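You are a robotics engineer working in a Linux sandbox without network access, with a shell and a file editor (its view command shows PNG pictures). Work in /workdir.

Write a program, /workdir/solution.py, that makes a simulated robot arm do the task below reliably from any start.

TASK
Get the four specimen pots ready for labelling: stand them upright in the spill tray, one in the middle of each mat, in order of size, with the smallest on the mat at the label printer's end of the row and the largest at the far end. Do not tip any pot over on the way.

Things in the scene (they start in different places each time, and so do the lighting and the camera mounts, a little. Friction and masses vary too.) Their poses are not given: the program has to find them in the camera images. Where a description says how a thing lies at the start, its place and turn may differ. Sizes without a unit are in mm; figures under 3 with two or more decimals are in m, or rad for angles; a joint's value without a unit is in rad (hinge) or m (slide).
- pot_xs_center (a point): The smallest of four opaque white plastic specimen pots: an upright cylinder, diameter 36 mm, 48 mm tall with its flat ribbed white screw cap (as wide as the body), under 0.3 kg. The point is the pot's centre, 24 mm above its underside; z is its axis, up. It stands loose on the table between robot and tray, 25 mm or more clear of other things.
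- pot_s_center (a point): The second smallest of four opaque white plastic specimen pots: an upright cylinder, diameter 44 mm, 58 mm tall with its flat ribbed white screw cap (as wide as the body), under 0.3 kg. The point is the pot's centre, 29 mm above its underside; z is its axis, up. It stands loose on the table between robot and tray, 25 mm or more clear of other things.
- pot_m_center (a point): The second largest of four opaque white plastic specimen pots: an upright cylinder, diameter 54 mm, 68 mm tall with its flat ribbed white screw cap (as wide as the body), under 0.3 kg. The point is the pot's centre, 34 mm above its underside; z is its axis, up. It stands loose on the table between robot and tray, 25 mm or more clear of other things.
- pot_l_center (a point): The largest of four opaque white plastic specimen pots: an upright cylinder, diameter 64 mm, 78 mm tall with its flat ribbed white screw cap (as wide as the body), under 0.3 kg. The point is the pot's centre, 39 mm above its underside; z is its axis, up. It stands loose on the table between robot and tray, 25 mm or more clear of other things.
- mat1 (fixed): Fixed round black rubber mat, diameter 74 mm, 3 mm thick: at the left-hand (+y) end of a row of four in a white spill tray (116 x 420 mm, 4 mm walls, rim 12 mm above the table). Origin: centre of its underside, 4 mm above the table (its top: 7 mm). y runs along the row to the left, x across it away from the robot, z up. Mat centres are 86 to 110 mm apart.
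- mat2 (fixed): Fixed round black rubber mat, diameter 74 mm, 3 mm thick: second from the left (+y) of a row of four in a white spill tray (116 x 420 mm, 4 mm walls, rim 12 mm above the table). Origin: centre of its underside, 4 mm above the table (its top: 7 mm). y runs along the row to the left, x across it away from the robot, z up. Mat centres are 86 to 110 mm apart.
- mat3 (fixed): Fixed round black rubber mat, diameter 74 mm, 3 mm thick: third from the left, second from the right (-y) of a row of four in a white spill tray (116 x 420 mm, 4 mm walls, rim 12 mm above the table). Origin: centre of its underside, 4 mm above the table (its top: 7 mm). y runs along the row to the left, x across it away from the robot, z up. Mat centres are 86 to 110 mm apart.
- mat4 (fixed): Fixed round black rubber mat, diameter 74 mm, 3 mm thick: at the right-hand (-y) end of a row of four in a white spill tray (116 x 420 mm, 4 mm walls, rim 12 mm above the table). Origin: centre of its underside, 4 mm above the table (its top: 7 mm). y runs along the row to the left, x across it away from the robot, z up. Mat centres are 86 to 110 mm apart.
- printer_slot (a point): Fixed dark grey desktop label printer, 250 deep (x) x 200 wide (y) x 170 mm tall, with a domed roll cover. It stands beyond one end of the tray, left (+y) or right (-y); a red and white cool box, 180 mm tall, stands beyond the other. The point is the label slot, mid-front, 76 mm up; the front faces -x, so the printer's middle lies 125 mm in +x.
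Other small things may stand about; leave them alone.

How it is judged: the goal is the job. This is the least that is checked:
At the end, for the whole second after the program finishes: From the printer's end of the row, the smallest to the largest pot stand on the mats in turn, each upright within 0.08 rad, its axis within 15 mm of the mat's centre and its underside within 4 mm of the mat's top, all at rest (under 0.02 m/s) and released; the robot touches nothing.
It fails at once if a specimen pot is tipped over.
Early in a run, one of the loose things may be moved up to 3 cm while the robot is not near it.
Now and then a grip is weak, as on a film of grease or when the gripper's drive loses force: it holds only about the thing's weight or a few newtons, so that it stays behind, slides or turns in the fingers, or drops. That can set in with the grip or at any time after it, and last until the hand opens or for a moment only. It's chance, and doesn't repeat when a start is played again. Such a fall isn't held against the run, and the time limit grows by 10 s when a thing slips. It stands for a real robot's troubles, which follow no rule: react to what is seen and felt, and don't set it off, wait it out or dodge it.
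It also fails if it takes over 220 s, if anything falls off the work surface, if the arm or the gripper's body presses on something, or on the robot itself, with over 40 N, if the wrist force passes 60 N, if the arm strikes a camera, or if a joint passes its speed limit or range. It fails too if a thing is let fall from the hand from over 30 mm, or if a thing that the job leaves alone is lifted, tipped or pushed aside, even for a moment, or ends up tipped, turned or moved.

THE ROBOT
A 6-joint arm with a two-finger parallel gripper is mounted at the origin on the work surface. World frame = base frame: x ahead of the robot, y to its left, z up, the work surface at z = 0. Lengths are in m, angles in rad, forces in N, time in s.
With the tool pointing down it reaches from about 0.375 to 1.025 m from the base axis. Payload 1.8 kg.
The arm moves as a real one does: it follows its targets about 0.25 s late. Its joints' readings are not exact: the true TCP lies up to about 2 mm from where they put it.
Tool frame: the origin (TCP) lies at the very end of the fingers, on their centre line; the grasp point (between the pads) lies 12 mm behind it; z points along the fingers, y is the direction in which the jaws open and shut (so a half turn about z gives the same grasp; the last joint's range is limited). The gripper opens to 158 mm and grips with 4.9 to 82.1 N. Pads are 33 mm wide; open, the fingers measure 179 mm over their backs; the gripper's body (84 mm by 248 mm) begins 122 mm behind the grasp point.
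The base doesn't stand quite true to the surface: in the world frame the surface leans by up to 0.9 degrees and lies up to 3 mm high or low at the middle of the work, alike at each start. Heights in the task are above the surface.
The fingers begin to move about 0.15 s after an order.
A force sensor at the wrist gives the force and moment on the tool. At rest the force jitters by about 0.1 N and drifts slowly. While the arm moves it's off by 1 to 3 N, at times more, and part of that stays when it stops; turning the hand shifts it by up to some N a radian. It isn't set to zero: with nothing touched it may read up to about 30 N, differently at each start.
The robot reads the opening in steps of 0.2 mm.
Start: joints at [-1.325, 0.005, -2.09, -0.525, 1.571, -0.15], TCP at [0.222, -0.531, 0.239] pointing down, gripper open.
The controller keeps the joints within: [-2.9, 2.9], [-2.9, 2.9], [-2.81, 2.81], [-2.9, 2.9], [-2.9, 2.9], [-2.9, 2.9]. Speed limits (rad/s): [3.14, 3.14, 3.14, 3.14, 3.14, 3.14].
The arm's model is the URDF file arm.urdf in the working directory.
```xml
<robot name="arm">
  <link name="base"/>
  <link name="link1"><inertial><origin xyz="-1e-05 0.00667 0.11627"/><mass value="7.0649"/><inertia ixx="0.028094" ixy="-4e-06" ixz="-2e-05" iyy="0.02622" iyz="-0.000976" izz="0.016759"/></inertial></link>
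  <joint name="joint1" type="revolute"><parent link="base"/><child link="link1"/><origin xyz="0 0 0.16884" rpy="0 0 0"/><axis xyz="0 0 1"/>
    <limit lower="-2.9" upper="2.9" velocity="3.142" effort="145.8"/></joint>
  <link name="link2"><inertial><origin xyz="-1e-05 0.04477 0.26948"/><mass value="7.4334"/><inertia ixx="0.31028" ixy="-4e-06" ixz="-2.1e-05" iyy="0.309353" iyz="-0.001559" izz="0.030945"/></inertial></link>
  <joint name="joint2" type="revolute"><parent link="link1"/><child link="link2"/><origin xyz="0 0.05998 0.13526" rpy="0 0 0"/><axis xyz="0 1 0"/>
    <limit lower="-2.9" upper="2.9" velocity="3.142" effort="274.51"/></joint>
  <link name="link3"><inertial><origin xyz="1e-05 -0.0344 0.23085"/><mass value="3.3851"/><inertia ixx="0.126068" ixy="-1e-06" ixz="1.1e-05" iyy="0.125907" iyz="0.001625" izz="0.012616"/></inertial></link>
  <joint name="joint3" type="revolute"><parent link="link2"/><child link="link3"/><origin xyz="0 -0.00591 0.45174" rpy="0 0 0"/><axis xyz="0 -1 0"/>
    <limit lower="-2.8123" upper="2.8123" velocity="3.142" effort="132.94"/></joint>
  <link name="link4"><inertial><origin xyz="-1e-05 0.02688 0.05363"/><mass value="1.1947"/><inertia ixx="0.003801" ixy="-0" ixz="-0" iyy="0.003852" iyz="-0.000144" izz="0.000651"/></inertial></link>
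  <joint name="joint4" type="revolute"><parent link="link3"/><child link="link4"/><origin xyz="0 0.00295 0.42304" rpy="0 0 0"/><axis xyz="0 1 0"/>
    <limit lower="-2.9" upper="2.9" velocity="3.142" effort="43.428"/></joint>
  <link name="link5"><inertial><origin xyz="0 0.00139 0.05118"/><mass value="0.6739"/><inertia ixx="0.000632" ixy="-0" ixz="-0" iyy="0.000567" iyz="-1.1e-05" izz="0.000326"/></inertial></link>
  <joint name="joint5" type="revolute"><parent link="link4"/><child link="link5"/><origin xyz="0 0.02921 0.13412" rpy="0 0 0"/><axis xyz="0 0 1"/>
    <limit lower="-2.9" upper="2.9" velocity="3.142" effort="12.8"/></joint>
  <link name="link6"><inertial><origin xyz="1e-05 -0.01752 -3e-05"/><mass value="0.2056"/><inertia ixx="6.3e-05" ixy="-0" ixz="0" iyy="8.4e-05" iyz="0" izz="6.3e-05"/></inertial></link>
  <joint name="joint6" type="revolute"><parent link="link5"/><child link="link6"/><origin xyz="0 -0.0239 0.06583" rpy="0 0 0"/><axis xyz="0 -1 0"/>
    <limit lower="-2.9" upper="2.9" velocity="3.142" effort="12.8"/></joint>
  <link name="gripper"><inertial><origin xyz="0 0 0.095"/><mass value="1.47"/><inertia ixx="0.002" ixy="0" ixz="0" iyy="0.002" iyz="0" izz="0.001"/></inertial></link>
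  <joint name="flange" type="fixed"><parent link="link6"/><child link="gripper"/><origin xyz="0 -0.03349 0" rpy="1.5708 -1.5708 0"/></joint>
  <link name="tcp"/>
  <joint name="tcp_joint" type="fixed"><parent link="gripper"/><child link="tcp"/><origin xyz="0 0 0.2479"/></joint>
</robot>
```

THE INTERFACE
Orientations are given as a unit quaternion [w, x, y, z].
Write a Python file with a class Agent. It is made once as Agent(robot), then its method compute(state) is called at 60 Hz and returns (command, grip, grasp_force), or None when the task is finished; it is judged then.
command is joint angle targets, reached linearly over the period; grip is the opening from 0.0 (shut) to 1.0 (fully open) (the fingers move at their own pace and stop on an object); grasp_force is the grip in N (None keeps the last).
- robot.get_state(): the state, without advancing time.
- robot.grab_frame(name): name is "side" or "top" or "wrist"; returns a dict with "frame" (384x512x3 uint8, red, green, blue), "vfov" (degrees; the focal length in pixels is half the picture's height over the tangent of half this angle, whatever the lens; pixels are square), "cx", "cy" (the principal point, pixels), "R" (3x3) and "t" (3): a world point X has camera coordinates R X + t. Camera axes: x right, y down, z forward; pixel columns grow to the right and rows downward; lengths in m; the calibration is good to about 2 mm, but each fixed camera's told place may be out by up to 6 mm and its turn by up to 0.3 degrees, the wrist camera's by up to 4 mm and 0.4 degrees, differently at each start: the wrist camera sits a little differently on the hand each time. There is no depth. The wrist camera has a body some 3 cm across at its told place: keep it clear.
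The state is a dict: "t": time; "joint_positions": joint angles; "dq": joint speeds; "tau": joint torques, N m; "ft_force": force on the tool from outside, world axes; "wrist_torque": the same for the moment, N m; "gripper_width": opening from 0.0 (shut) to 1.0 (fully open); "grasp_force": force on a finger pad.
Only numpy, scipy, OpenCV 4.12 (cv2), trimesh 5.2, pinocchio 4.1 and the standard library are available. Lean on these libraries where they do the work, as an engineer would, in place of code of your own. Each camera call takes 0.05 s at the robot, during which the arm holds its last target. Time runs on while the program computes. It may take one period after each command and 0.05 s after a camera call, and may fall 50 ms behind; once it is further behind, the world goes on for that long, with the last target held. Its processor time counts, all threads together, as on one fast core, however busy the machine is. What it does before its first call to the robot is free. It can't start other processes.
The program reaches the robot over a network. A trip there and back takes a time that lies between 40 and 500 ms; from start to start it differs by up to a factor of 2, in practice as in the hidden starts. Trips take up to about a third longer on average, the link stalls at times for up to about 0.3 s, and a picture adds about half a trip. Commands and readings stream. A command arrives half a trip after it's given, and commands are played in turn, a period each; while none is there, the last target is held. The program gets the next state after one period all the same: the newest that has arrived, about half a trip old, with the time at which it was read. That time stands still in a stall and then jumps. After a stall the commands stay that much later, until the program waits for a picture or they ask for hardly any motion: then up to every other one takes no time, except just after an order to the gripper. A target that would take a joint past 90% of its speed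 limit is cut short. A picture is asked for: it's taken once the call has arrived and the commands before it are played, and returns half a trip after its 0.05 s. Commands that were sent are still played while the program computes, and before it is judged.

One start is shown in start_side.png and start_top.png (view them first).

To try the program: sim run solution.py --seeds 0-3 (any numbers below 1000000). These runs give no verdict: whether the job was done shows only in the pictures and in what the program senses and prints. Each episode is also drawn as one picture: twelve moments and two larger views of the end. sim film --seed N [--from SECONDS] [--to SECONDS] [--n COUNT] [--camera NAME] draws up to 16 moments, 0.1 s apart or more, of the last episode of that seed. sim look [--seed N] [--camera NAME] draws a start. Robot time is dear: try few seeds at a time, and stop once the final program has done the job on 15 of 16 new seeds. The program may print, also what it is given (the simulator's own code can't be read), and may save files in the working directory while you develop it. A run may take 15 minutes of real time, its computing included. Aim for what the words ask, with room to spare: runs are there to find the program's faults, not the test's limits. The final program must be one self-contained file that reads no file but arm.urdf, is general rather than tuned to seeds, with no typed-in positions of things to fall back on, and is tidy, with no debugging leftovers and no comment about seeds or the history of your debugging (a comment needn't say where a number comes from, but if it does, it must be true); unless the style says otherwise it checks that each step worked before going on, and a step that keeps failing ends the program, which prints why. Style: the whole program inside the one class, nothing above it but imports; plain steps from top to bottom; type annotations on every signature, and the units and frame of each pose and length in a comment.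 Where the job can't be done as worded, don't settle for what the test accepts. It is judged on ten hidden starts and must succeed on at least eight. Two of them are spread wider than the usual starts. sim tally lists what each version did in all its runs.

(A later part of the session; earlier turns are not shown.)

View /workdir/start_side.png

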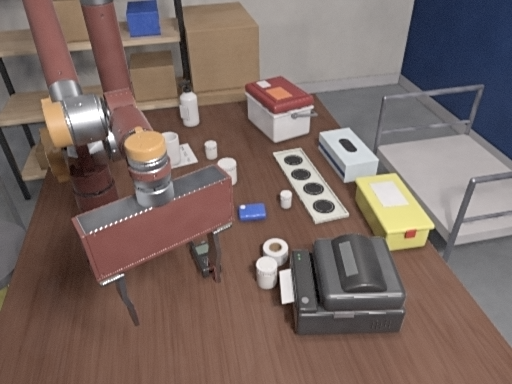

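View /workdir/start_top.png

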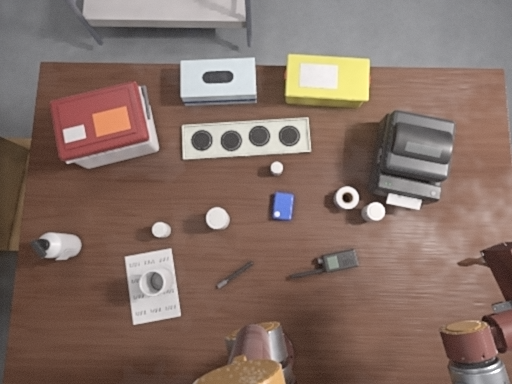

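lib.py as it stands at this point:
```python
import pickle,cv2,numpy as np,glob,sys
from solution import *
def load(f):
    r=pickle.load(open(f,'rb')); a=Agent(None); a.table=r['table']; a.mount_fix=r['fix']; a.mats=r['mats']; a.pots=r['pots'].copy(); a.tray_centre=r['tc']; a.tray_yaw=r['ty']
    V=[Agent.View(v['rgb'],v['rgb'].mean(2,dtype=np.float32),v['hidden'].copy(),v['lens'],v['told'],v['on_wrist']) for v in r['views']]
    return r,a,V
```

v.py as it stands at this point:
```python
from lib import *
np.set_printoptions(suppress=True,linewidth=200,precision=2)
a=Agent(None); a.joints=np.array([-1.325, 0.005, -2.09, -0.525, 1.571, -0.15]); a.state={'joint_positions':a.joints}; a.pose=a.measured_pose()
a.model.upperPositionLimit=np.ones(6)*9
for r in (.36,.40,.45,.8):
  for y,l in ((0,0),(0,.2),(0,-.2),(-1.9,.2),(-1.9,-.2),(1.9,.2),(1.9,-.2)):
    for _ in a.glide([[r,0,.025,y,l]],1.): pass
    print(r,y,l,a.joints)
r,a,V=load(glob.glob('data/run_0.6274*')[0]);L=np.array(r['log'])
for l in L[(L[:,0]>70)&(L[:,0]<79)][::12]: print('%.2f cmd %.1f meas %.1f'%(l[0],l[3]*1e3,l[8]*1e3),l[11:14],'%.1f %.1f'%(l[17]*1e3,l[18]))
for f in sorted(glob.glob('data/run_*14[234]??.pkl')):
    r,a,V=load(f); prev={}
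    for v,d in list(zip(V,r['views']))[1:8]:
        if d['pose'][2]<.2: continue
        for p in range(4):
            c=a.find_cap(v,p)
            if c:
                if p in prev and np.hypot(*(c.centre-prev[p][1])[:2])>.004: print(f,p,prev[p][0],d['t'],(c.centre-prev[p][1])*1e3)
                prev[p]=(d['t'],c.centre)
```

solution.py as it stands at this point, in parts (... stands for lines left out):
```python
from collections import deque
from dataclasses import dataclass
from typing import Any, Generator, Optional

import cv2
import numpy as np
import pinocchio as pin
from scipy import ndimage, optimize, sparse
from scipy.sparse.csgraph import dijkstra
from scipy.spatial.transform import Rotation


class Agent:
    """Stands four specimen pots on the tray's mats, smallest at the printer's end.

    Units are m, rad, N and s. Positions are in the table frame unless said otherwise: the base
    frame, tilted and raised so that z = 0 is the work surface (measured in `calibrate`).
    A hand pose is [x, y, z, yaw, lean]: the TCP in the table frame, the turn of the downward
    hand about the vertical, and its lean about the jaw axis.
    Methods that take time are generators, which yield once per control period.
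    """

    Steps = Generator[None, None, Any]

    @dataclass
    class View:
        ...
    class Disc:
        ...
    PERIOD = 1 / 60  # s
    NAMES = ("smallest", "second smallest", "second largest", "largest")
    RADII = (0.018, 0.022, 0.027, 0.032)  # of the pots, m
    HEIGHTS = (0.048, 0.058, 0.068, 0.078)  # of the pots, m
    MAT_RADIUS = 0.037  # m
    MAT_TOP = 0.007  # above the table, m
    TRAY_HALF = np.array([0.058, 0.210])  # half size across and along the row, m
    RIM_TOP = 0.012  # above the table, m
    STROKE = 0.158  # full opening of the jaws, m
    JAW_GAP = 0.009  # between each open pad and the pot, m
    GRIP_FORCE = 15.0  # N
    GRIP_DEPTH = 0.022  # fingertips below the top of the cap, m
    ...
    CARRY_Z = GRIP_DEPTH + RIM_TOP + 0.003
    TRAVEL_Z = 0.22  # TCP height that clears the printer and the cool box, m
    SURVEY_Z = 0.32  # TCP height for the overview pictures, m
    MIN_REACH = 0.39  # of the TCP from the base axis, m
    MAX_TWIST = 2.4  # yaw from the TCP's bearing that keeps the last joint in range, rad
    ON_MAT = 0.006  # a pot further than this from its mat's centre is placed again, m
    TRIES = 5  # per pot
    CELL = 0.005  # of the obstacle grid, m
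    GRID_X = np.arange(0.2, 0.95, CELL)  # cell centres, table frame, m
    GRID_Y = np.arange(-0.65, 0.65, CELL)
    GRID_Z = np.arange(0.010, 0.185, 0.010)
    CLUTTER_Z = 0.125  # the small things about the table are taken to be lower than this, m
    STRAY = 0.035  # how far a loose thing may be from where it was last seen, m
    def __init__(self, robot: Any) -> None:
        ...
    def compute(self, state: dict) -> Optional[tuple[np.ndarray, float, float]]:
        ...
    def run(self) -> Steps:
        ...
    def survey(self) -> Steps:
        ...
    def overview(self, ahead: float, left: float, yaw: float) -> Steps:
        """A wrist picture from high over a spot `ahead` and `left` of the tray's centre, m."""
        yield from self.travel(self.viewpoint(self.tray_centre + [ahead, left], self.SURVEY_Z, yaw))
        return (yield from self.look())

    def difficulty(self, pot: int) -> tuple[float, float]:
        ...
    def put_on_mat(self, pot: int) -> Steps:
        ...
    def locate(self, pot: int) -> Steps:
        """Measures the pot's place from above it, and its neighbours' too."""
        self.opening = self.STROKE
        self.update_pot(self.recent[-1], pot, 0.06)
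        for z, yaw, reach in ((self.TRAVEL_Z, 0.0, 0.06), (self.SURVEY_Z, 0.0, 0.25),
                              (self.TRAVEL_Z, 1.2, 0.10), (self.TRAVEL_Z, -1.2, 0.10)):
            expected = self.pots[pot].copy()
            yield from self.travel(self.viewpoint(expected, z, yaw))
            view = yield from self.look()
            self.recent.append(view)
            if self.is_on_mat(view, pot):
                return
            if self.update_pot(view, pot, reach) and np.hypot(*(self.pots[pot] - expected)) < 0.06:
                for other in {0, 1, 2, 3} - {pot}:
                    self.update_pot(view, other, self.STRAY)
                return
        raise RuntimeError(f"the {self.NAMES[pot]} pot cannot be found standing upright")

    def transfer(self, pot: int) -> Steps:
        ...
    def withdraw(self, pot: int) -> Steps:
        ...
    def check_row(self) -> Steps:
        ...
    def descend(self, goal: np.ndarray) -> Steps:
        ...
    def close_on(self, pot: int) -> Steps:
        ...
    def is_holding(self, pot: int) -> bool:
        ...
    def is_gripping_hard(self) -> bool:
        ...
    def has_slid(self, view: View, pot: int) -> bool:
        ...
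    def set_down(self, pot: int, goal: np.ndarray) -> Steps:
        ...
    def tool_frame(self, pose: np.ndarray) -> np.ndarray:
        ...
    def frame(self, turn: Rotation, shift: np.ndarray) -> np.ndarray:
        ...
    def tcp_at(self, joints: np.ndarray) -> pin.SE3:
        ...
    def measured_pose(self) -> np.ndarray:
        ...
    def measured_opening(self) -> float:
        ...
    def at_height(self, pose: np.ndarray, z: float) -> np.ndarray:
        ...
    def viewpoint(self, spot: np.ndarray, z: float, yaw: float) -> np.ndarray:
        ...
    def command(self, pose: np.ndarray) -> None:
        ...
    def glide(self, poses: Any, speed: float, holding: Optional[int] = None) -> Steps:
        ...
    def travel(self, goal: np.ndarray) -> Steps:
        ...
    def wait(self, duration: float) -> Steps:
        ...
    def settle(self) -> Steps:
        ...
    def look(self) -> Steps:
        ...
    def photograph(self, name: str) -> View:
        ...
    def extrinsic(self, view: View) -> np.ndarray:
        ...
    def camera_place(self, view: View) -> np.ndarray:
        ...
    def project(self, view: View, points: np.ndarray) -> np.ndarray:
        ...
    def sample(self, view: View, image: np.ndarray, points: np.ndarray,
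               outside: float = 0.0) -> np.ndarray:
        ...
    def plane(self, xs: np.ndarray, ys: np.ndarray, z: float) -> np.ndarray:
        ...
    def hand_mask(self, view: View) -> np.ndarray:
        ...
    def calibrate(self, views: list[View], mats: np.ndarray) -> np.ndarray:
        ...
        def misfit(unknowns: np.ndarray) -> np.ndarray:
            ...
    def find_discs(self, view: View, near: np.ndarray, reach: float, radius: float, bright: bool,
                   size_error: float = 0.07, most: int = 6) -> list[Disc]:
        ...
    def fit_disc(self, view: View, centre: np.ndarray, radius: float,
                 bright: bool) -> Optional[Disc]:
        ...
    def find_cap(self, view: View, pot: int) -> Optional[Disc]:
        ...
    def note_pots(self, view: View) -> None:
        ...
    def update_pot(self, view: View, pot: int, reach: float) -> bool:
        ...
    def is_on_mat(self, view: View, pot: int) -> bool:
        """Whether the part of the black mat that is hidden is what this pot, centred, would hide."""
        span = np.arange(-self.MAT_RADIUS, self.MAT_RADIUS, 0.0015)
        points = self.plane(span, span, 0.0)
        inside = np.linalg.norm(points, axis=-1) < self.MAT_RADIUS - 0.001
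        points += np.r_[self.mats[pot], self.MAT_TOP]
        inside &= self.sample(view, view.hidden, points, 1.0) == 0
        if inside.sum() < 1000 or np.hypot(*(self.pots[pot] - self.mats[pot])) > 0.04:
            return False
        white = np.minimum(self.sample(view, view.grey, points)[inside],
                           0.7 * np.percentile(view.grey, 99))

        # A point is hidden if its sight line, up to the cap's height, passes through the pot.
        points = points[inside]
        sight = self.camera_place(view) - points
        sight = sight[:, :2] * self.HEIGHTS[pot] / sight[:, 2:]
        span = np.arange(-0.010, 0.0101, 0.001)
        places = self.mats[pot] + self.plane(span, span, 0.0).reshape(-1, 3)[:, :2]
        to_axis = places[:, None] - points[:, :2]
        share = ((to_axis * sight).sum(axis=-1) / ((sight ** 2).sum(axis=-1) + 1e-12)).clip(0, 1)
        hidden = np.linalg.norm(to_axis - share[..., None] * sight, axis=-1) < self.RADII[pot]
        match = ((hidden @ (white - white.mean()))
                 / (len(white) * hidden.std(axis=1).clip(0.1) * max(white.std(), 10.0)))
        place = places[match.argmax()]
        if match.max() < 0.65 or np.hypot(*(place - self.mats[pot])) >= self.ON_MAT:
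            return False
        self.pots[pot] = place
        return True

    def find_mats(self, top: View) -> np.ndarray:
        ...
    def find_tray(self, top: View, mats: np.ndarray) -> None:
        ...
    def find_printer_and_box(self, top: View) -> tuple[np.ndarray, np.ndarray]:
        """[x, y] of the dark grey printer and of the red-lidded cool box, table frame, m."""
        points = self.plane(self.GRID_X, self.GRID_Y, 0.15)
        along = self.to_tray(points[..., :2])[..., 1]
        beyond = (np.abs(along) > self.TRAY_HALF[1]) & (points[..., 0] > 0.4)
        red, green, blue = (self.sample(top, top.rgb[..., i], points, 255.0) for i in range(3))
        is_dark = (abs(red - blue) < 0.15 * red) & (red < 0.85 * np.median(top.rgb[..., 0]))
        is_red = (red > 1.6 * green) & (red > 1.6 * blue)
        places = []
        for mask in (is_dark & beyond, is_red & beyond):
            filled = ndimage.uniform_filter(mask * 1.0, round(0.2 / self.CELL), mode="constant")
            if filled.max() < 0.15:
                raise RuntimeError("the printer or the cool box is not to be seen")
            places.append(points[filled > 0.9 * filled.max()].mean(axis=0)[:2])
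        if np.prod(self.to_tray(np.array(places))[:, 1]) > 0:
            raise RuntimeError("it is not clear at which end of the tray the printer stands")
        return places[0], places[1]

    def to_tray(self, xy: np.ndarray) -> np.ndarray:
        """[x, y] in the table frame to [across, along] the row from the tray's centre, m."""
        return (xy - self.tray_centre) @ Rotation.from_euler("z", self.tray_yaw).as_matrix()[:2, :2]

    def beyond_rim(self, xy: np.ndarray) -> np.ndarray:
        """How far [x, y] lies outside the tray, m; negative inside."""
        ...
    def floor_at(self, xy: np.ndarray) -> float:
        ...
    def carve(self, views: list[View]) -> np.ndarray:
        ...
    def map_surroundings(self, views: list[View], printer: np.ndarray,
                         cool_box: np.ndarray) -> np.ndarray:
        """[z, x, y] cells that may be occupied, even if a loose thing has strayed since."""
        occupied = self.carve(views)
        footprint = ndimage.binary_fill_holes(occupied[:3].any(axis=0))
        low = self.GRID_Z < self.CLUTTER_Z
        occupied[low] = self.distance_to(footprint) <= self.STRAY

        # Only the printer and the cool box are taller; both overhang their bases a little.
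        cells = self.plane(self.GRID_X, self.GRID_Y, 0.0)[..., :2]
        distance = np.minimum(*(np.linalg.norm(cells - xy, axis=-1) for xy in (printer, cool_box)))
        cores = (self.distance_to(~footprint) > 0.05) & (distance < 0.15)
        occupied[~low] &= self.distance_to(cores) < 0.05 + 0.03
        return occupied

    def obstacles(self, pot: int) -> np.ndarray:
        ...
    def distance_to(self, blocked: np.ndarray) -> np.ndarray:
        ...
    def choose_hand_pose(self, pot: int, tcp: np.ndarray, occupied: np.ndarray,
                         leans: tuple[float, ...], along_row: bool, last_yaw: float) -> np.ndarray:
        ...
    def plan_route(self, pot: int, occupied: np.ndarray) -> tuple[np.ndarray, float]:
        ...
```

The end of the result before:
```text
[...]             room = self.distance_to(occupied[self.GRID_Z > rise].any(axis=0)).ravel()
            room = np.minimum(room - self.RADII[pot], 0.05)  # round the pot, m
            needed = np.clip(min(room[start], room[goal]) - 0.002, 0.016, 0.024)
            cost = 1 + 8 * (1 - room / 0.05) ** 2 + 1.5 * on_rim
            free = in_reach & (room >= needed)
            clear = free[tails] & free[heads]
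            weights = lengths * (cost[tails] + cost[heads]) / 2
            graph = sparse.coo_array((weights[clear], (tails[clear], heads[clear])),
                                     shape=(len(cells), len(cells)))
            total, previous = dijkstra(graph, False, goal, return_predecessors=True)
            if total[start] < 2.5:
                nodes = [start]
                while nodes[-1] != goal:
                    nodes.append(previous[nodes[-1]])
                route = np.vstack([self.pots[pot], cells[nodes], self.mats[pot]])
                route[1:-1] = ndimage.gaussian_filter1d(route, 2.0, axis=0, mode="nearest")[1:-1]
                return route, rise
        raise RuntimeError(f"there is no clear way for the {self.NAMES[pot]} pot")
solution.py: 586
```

```bash
cd /workdir; cat > v.py <<'E'
from lib import *
ims=[]
for f in sorted(glob.glob('data/run_*')):
    r,a,V=load(f); e=r['end'][0]; F=192/np.tan(np.radians(e['vfov'])/2)
    side=Agent.View(e['frame'],None,None,np.array([[F,0,e['cx']],[0,F,e['cy']],[0,0,1]]),a.frame(Rotation.from_matrix(e['R']),e['t']),False)
    xs=np.arange(.75,.25,-.002); ys=np.arange(.75,.35,-.002)
    row=[]
    for v in (V[0],side):
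        row.append(np.dstack([a.sample(v,v.rgb[...,i],a.plane(xs,ys,.18)) for i in (2,1,0)]))
    im=np.hstack(row).astype(np.uint8); im[::25,::5]=(0,255,0); im[::5,::25]=(0,255,0); ims.append(im)
    top=V[0]; a.table=np.eye(4)
    d=a.find_discs(top,np.r_[.57,0,.007],.5,.037,False,.12,10)
    points = a.plane(a.GRID_X, a.GRID_Y, 0.15); along = a.to_tray(points[..., :2])[..., 1]
    beyond = (np.abs(along) > .21) & (points[..., 0] > 0.4)
    red, green, blue = (a.sample(top, top.rgb[..., i], points, 255.0) for i in range(3))
    is_dark = (abs(red - blue) < 0.15 * red) & (red < 0.85 * np.median(top.rgb[..., 0])); is_red = (red > 1.6 * green) & (red > 1.6 * blue)
    fl=[ndimage.uniform_filter(m*beyond*1.,40,mode='constant') for m in (is_dark,is_red)]
    print([(round(x.radius*1e3),round(float(x.support),2)) for x in d],[(round(float(x[:,:130].max()),2),round(float(x[:,130:].max()),2)) for x in fl],np.round(a.find_printer_and_box(top),2).tolist())
cv2.imwrite('m.png',np.vstack([np.hstack(ims[i:i+4]) for i in (0,4,8)]))
E
python3 v.py
```

View /workdir/m.png

```text
[(35, 1.0), (35, 1.0), (35, 1.0), (35, 1.0)] [(0.03, 0.61), (0.72, 0.0)] [[0.76, 0.45], [0.71, -0.47]]
[(35, 1.0), (35, 1.0), (35, 1.0), (35, 1.0)] [(0.24, 0.86), (0.68, 0.0)] [[0.58, 0.53], [0.68, -0.49]]
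[(35, 1.0), (35, 1.0), (35, 1.0), (36, 1.0)] [(0.53, 0.17), (0.0, 0.71)] [[0.57, -0.34], [0.65, 0.47]]
[(35, 1.0), (35, 1.0), (35, 1.0), (35, 1.0)] [(0.52, 0.41), (0.0, 0.89)] [[0.59, -0.47], [0.66, 0.46]]
[(36, 1.0), (35, 1.0), (35, 1.0), (36, 1.0)] [(0.52, 0.1), (0.0, 0.85)] [[0.61, -0.44], [0.7, 0.48]]
[(36, 1.0), (35, 1.0), (36, 1.0), (36, 1.0)] [(0.7, 0.31), (0.0, 0.72)] [[0.62, -0.36], [0.7, 0.5]]
[(36, 1.0), (35, 1.0), (36, 1.0), (35, 1.0)] [(0.54, 0.42), (0.0, 0.91)] [[0.58, -0.5], [0.69, 0.48]]
[(36, 1.0), (36, 1.0), (36, 1.0), (36, 1.0)] [(0.6, 0.03), (0.0, 0.74)] [[0.67, -0.43], [0.69, 0.44]]
[(36, 1.0), (36, 1.0), (36, 1.0), (36, 1.0)] [(0.6, 0.03), (0.0, 0.74)] [[0.67, -0.43], [0.69, 0.44]]
[(35, 1.0), (35, 1.0), (35, 1.0), (35, 1.0)] [(0.01, 0.83), (0.72, 0.0)] [[0.66, 0.44], [0.72, -0.46]]
[(36, 1.0), (36, 1.0), (35, 1.0), (36, 1.0)] [(0.01, 0.75), (0.49, 0.0)] [[0.6, 0.5], [0.72, -0.46]]
[(35, 1.0), (36, 1.0), (35, 1.0), (36, 1.0)] [(0.57, 0.1), (0.0, 0.64)] [[0.6, -0.42], [0.7, 0.52]]
[(35, 1.0), (35, 1.0), (35, 1.0), (35, 1.0)] [(0.04, 0.74), (0.66, 0.0)] [[0.57, 0.41], [0.65, -0.44]]
```

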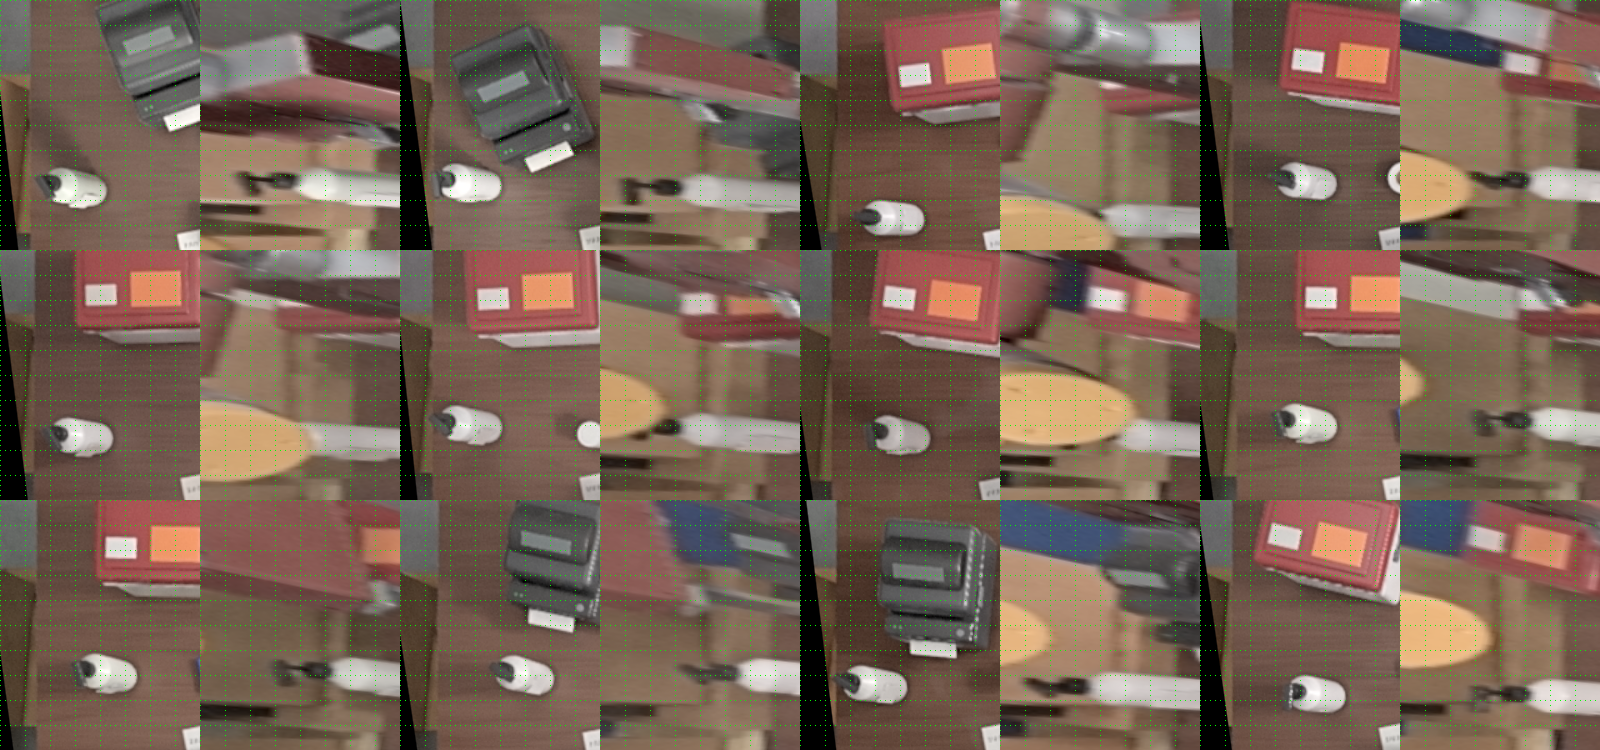

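```bash
cd /workdir; python3 - <<'E'
s=open('solution.py').read()
def rep(a,b):
    global s
    assert s.count(a)==1,a
    s=s.replace(a,b)
def between(a,b,new):
    global s
    i=s.index(a); j=s.index(b,i); s=s[:i]+new+s[j:]
between("        points = self.plane(self.GRID_X, self.GRID_Y, 0.15)","    def to_tray",'''        points = self.plane(self.GRID_X, self.GRID_Y, 0.15)  # near the height of their tops, m
        across, along = np.moveaxis(self.to_tray(points[..., :2]), -1, 0)
        beyond = (np.abs(along) > self.TRAY_HALF[1]) & (np.abs(across) < 0.2)
        red, green, blue = (self.sample(top, top.rgb[..., i], points, 255.0) for i in range(3))
        is_red = (red > 1.6 * green) & (red > 1.6 * blue)
        is_dark = (abs(red - blue) < 0.15 * red) & (red < 0.85 * np.median(top.rgb[..., 0]))
        cool_box = self.find_patch(points, is_red & beyond, "cool box")
        other_end = along * self.to_tray(cool_box)[1] < 0
        return self.find_patch(points, is_dark & beyond & other_end, "printer"), cool_box

    def find_patch(self, points: np.ndarray, mask: np.ndarray, name: str) -> np.ndarray:
        """[x, y] where a mask over the grid best fills a 0.2 m square, table frame, m."""
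        filled = ndimage.uniform_filter(mask * 1.0, round(0.2 / self.CELL), mode="constant")
        if filled.max() < 0.15:
            raise RuntimeError(f"the {name} is not to be seen at an end of the tray")
        return points[filled > 0.9 * filled.max()].mean(axis=0)[:2]

''')
rep('''        # Only the printer and the cool box are taller; both overhang their bases a little.
''','''        # Taller are the printer and the cool box, which overhang their bases a little, and
        # maybe things off to the sides, whose heights the pictures do not settle.
''')
rep('''        occupied[~low] &= self.distance_to(cores) < 0.05 + 0.03
''','''        aside = footprint & (np.abs(cells[..., 1]) > 0.54)
        occupied[~low] &= (self.distance_to(cores) < 0.05 + 0.03) | aside
''')
rep("Whether the part of the black mat that is hidden is what this pot, centred, would hide.","Whether just that part of the black mat is hidden which this pot, centred, hides.")
rep('''        """A wrist picture from high over a spot `ahead` and `left` of the tray's centre, m."""''','''        """A wrist picture from high over a spot `ahead` and `left` of the tray's centre, m."""''')
rep('''        for z, yaw, reach in ((self.TRAVEL_Z''','''        # TCP height (m), yaw (rad) and radius searched (m) of each look, until one finds it.
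        for z, yaw, reach in ((self.TRAVEL_Z''')
rep("the turn of the downward\n    hand about the vertical, and its lean about the jaw axis.","the turn of the downward\n    hand about the vertical, and its lean about the jaw axis. Bare lengths in the code are in m.")
open('solution.py','w').write(s)
E
sed -n 305,500p solution.py; cat > v.py <<'E'
from lib import *
for f in sorted(glob.glob('data/run_*')):
    r,a,V=load(f); print(np.round(a.find_printer_and_box(V[0]),2).tolist())
E
python3 v.py
```

```text
        rest = self.state["ft_force"][2]
        for _ in range(round(20.0 / self.PERIOD)):
            z = self.measured_pose()[2]
            # The arm is stiff and the readings come late, so the target stays only `lead`, m,
            # below them. That bounds the force wherever a pot that has slid touches down.
            lead, touch = (0.0035, 6.0) if z > goal[2] + 0.004 else (0.002, 2.5)
            if (self.state["ft_force"][2] - rest > touch or z < goal[2] - 0.002
                    or not self.is_holding(pot)):
                break
            target = np.clip(z - lead, self.pose[2] - 0.012 * self.PERIOD, self.pose[2])
            self.command(self.at_height(self.pose, target))
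            yield
        else:
            raise RuntimeError(f"the {self.NAMES[pot]} pot cannot be lowered")
        yield from self.glide([self.at_height(self.pose, z)], 0.04)
        yield from self.wait(0.2)

    # ------------------------------------------------------------------ moving the arm

    def tool_frame(self, pose: np.ndarray) -> np.ndarray:
        """4x4, tool frame to table frame, m."""
        return self.frame(Rotation.from_euler("ZYX", [pose[3], pose[4], np.pi]), pose[:3])

    def frame(self, turn: Rotation, shift: np.ndarray) -> np.ndarray:
        return pin.SE3(turn.as_matrix(), np.asarray(shift, float)).homogeneous

    def tcp_at(self, joints: np.ndarray) -> pin.SE3:
        """Tool frame to base frame, m."""
        pin.framesForwardKinematics(self.model, self.data, joints)
        return self.data.oMf[self.tcp_id]

    def measured_pose(self) -> np.ndarray:
        tool = np.linalg.inv(self.table) @ self.tcp_at(self.state["joint_positions"]).homogeneous
        return np.r_[tool[:3, 3], Rotation.from_matrix(tool[:3, :3]).as_euler("ZYX")[:2]]

    def measured_opening(self) -> float:
        return self.state["gripper_width"] * self.STROKE

    def at_height(self, pose: np.ndarray, z: float) -> np.ndarray:
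        return np.r_[pose[:2], z, pose[3:]]

    def viewpoint(self, spot: np.ndarray, z: float, yaw: float) -> np.ndarray:
        """The hand pose that has the wrist camera over `spot`, or as near as the arm can go."""
        xy = spot - 0.08 * np.array([np.cos(yaw), np.sin(yaw)])
        xy *= max(1.0, self.MIN_REACH / np.hypot(*xy))
        return np.r_[xy, z, yaw, 0.0]

    def command(self, pose: np.ndarray) -> None:
        """Sets the joint targets for a hand pose close to the last one."""
        goal = pin.SE3(self.table @ self.tool_frame(pose))
        joints = self.joints.copy()
        for _ in range(10):
            error = pin.log6(self.tcp_at(joints).actInv(goal)).vector
            if np.abs(error).max() < 1e-5:
                break
            jacobian = pin.computeFrameJacobian(self.model, self.data, joints, self.tcp_id)
            joints += np.linalg.solve(jacobian, error)
        if np.abs(error).max() > 1e-4 or np.any(abs(joints) > self.model.upperPositionLimit - 0.02):
            raise RuntimeError(f"the hand pose {pose.round(3)} is out of reach")
        self.joints, self.pose = joints, pose

    def glide(self, poses: Any, speed: float, holding: Optional[int] = None) -> Steps:
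        """Moves smoothly through hand poses at a mean `speed`, m/s.

        Halts early if the pot `holding` leaves the fingers.
        """
        path = np.vstack([self.pose, poses])
        steps = np.diff(path, axis=0)
        times = np.maximum(np.linalg.norm(steps[:, :3], axis=1) / speed,
                           np.abs(steps[:, 3:]).max(axis=1) / 1.1)
        share = np.r_[0, np.cumsum(times + 1e-9)]
        share /= share[-1]
        count = round((times.sum() + 0.25) / self.PERIOD)
        for phase in np.linspace(0, np.pi, count + 1)[1:]:
            if holding is not None and not self.is_holding(holding):
                return
            done = (1 - np.cos(phase)) / 2
            self.command(np.array([np.interp(done, share, column) for column in path.T]))
            yield

    def travel(self, goal: np.ndarray) -> Steps:
        yield from self.glide([goal], 0.30)

    def wait(self, duration: float) -> Steps:
        for _ in range(round(duration / self.PERIOD)):
            yield

    def settle(self) -> Steps:
        """Waits until the readings show the arm at its target."""
        for _ in range(round(2.0 / self.PERIOD)):
            if np.linalg.norm(self.measured_pose()[:3] - self.pose[:3]) < 0.001:
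                return
            yield

    # ------------------------------------------------------------------ cameras

    def look(self) -> Steps:
        """A wrist picture, once the arm has caught up with its target."""
        yield from self.wait(0.45)
        return self.photograph("wrist")

    def photograph(self, name: str) -> View:
        shot = self.robot.grab_frame(name)
        self.state = self.robot.get_state()
        rgb = np.asarray(shot["frame"])
        focal = rgb.shape[0] / 2 / np.tan(np.radians(shot["vfov"]) / 2)
        lens = np.array([[focal, 0, shot["cx"]], [0, focal, shot["cy"]], [0, 0, 1]])
        told = self.frame(Rotation.from_matrix(shot["R"]), shot["t"])
        view = self.View(rgb, rgb.mean(axis=2, dtype=np.float32), np.zeros(rgb.shape[:2], bool),
                         lens, told, name == "wrist")
        if view.on_wrist:
            view.hidden = self.hand_mask(view)
        return view

    def extrinsic(self, view: View) -> np.ndarray:
        """4x4, table frame to camera frame, m."""
        return (self.mount_fix @ view.told if view.on_wrist else view.told) @ self.table

    def camera_place(self, view: View) -> np.ndarray:
        """[x, y, z] in the table frame, m."""
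        return np.linalg.inv(self.extrinsic(view))[:3, 3]

    def project(self, view: View, points: np.ndarray) -> np.ndarray:
        """Pixels [column, row] of points in the table frame."""
        camera = view.lens @ self.extrinsic(view)[:3]
        pixels = points @ camera[:, :3].T + camera[:, 3]
        return pixels[..., :2] / pixels[..., 2:]

    def sample(self, view: View, image: np.ndarray, points: np.ndarray,
               outside: float = 0.0) -> np.ndarray:
        """What one of the view's images shows at a 2D array of points in the table frame."""
        return cv2.remap(image.astype(np.float32, copy=False),
                         self.project(view, points).astype(np.float32), None, cv2.INTER_LINEAR,
                         borderValue=outside)

    def plane(self, xs: np.ndarray, ys: np.ndarray, z: float) -> np.ndarray:
        """The points [x, y, z] of a level grid, indexed by x and then y."""
        return np.stack(np.broadcast_arrays(xs[:, None], ys[None, :], z), axis=-1)

    def hand_mask(self, view: View) -> np.ndarray:
        """The pixels of a wrist picture that the fingers and the gripper's body may cover."""
        half = self.measured_opening() / 2
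        # Corners in the tool frame, m.
        parts = [[(x, y, -0.134) for x in (-0.05, 0.02) for y in (-0.13, 0.13)]]
        for side in (-1, 1):
            parts.append([(x, side * (half + y), z) for x in (-0.021, 0.021)
                          for y in (-0.006, 0.021) for z in (0.002, -0.134)])
        tool = self.tool_frame(self.pose)
        mask = np.zeros(view.grey.shape, np.uint8)
        for corners in parts:
            pixels = self.project(view, np.array(corners) @ tool[:3, :3].T + tool[:3, 3])
            cv2.fillConvexPoly(mask, cv2.convexHull(pixels.astype(np.int32)), 1)
        return mask > 0

    def calibrate(self, views: list[View], mats: np.ndarray) -> np.ndarray:
        """Fits the wrist camera's mount and the table's plane to the mats and caps in the views.

        Takes the mats' rough [x, y] and returns them refined, table frame, m.
        """
        marks = np.vstack([np.column_stack([mats, np.full(4, self.MAT_TOP)]),
                           np.column_stack([np.zeros((4, 2)), self.HEIGHTS])])
        sightings = []
        for view in views:
            discs = [next(iter(self.find_discs(view, mat, 0.03, self.MAT_RADIUS, False)), None)
                     for mat in marks[:4].copy()]
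            discs += [self.find_cap(view, pot) for pot in range(4)]
            for mark, disc in enumerate(discs):
                if disc:
                    marks[mark] = disc.centre
                    sightings.append((view, mark, self.project(view, disc.centre)))
        if min(sum(mark == mat for _, mark, _ in sightings) for mat in range(4)) == 0:
            raise RuntimeError("the wrist camera does not see all four mats")

        # Likely sizes of the mount's turn (rad) and shift (m), the table's lean (rad) and rise (m).
        spread = np.r_[[0.004] * 3, [0.0025] * 3, 0.01, 0.01, 0.004]

        def misfit(unknowns: np.ndarray) -> np.ndarray:
            errors = unknowns[:9] * spread
            self.mount_fix = self.frame(Rotation.from_rotvec(errors[:3]), errors[3:6])
            pivot = np.r_[self.tray_centre, 0.0]
            lean = Rotation.from_rotvec([errors[6], errors[7], 0.0])
            self.table = self.frame(lean, pivot - lean.apply(pivot) + [0, 0, errors[8]])
            marks[:, :2] = unknowns[9:].reshape(8, 2)
            pixels = [self.project(view, marks[mark]) - seen for view, mark, seen in sightings]
            return np.r_[np.ravel(pixels) / 0.4, unknowns[:9]]

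        # The losses discount a pot that was moved between two pictures.
        unknowns = np.r_[np.zeros(9), marks[:, :2].ravel()]
        for loss in ("soft_l1", "cauchy"):
            unknowns = optimize.least_squares(misfit, unknowns, loss=loss, f_scale=1.5,
                                              x_scale="jac", max_nfev=30).x
        if np.median(np.abs(misfit(unknowns))) > 3:
            raise RuntimeError("the wrist camera's pictures do not agree with each other")
        return marks[:4, :2]

    # ------------------------------------------------------------------ finding things
[[0.59, 0.41], [0.71, -0.47]]
[[0.58, 0.53], [0.68, -0.48]]
[[0.57, -0.34], [0.65, 0.44]]
[[0.59, -0.48], [0.66, 0.46]]
[[0.61, -0.44], [0.7, 0.48]]
[[0.62, -0.36], [0.69, 0.5]]
[[0.58, -0.5], [0.69, 0.48]]
[[0.67, -0.43], [0.69, 0.44]]
[[0.67, -0.43], [0.69, 0.44]]
[[0.66, 0.44], [0.72, -0.46]]
[[0.61, 0.5], [0.72, -0.46]]
[[0.6, -0.42], [0.7, 0.52]]
[[0.56, 0.42], [0.65, -0.44]]
```

```bash
cd /workdir; python3 - <<'E'
s=open('solution.py').read()
def rep(a,b):
    global s
    assert s.count(a)==1,a
    s=s.replace(a,b)
rep("(np.abs(across) < 0.2)","(np.abs(across) < 0.3)")
rep('''        other_end = along * self.to_tray(cool_box)[1] < 0
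''','''        # The printer is at the other end; the floor behind the table is dark too and is left out.
        other_end = (along * self.to_tray(cool_box)[1] < 0) & (points[..., 0] < cool_box[0] + 0.1)
''')
rep('''    def frame(self, turn: Rotation, shift: np.ndarray) -> np.ndarray:
''','''    def frame(self, turn: Rotation, shift: np.ndarray) -> np.ndarray:
        """The 4x4 transform of a turn and then a shift, m."""
''')
rep('''    def at_height(self, pose: np.ndarray, z: float) -> np.ndarray:
''','''    def at_height(self, pose: np.ndarray, z: float) -> np.ndarray:
        """The same hand pose with its TCP `z` above the table, m."""
''')
rep('''    def measured_pose(self) -> np.ndarray:
''','''    def measured_pose(self) -> np.ndarray:
        """The hand pose that the joint readings give."""
''')
rep('''    def measured_opening(self) -> float:
''','''    def measured_opening(self) -> float:
        """Between the pads, m."""
''')
rep("def glide(self, poses: Any, speed: float, holding: Optional[int] = None) -> Steps:","def glide(self, poses: Sequence[np.ndarray], speed: float,\n              holding: Optional[int] = None) -> Steps:")
rep("Generator, Optional","Generator, Optional, Sequence")
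open('solution.py','w').write(s)
E
python3 v.py; awk 'length>100{print FILENAME": "FNR}' solution.py; sim run solution.py --seeds 100-107
```

```text
[[0.65, 0.43], [0.71, -0.47]]
[[0.58, 0.53], [0.68, -0.49]]
[[0.57, -0.34], [0.65, 0.47]]
[[0.59, -0.48], [0.66, 0.46]]
[[0.61, -0.44], [0.7, 0.48]]
[[0.62, -0.36], [0.69, 0.5]]
[[0.58, -0.5], [0.69, 0.48]]
[[0.67, -0.43], [0.69, 0.44]]
[[0.67, -0.43], [0.69, 0.44]]
[[0.66, 0.44], [0.72, -0.46]]
[[0.6, 0.5], [0.72, -0.46]]
[[0.6, -0.42], [0.7, 0.52]]
[[0.56, 0.42], [0.65, -0.44]]
seed 100: ran (2.23 s, 0.12 s of it while the program computed)
  peaks (forces smoothed over 0.04 s; joint_speed as a share of its limit): {'wrist_N': 0.72, 'joint_speed': 0.0}
  printed:
    Stopped: the cool box is not to be seen at an end of the tray.
seed 101: ran (125.5 s, 4.27 s of it while the program computed)
  peaks (forces smoothed over 0.04 s; joint_speed as a share of its limit): {'wrist_N': 19.65, 'joint_speed': 0.61}
  printed:
    Done: the four pots stand on their mats.
seed 102: ran (118.62 s, 3.63 s of it while the program computed)
  peaks (forces smoothed over 0.04 s; joint_speed as a share of its limit): {'wrist_N': 13.24, 'joint_speed': 0.62}
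  printed:
    Done: the four pots stand on their mats.
seed 103: ran (128.11 s, 4.38 s of it while the program computed)
  peaks (forces smoothed over 0.04 s; joint_speed as a share of its limit): {'wrist_N': 23.4, 'joint_speed': 0.61}
  printed:
    The largest pot stayed behind.
    The largest pot slipped out on the way.
    Done: the four pots stand on their mats.
seed 104: ran (102.59 s, 3.79 s of it while the program computed)
  peaks (forces smoothed over 0.04 s; joint_speed as a share of its limit): {'wrist_N': 16.31, 'joint_speed': 0.62}
  printed:
    Done: the four pots stand on their mats.
seed 105: ran (125.0 s, 3.73 s of it while the program computed)
  peaks (forces smoothed over 0.04 s; joint_speed as a share of its limit): {'wrist_N': 28.07, 'joint_speed': 0.64}
  printed:
    Done: the four pots stand on their mats.
seed 106: ran (26.77 s, 2.16 s of it while the program computed)
  peaks (forces smoothed over 0.04 s; joint_speed as a share of its limit): {'wrist_N': 2.5, 'joint_speed': 0.67}
  printed:
    Stopped: not all four pots are to be seen.
seed 107: ran (1.9 s, 0.11 s of it while the program computed)
  peaks (forces smoothed over 0.04 s; joint_speed as a share of its limit): {'wrist_N': 0.72, 'joint_speed': 0.0}
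  printed:
    Stopped: the cool box is not to be seen at an end of the tray.
seed 101 drawn, picture: /workdir/pics/film_22_101.png
seed 102 drawn, picture: /workdir/pics/film_22_102.png
seed 103 drawn, picture: /workdir/pics/film_22_103.png
seed 104 drawn, picture: /workdir/pics/film_22_104.png
seed 105 drawn, picture: /workdir/pics/film_22_105.png
seed 106 drawn, picture: /workdir/pics/film_22_106.png
8 run
```

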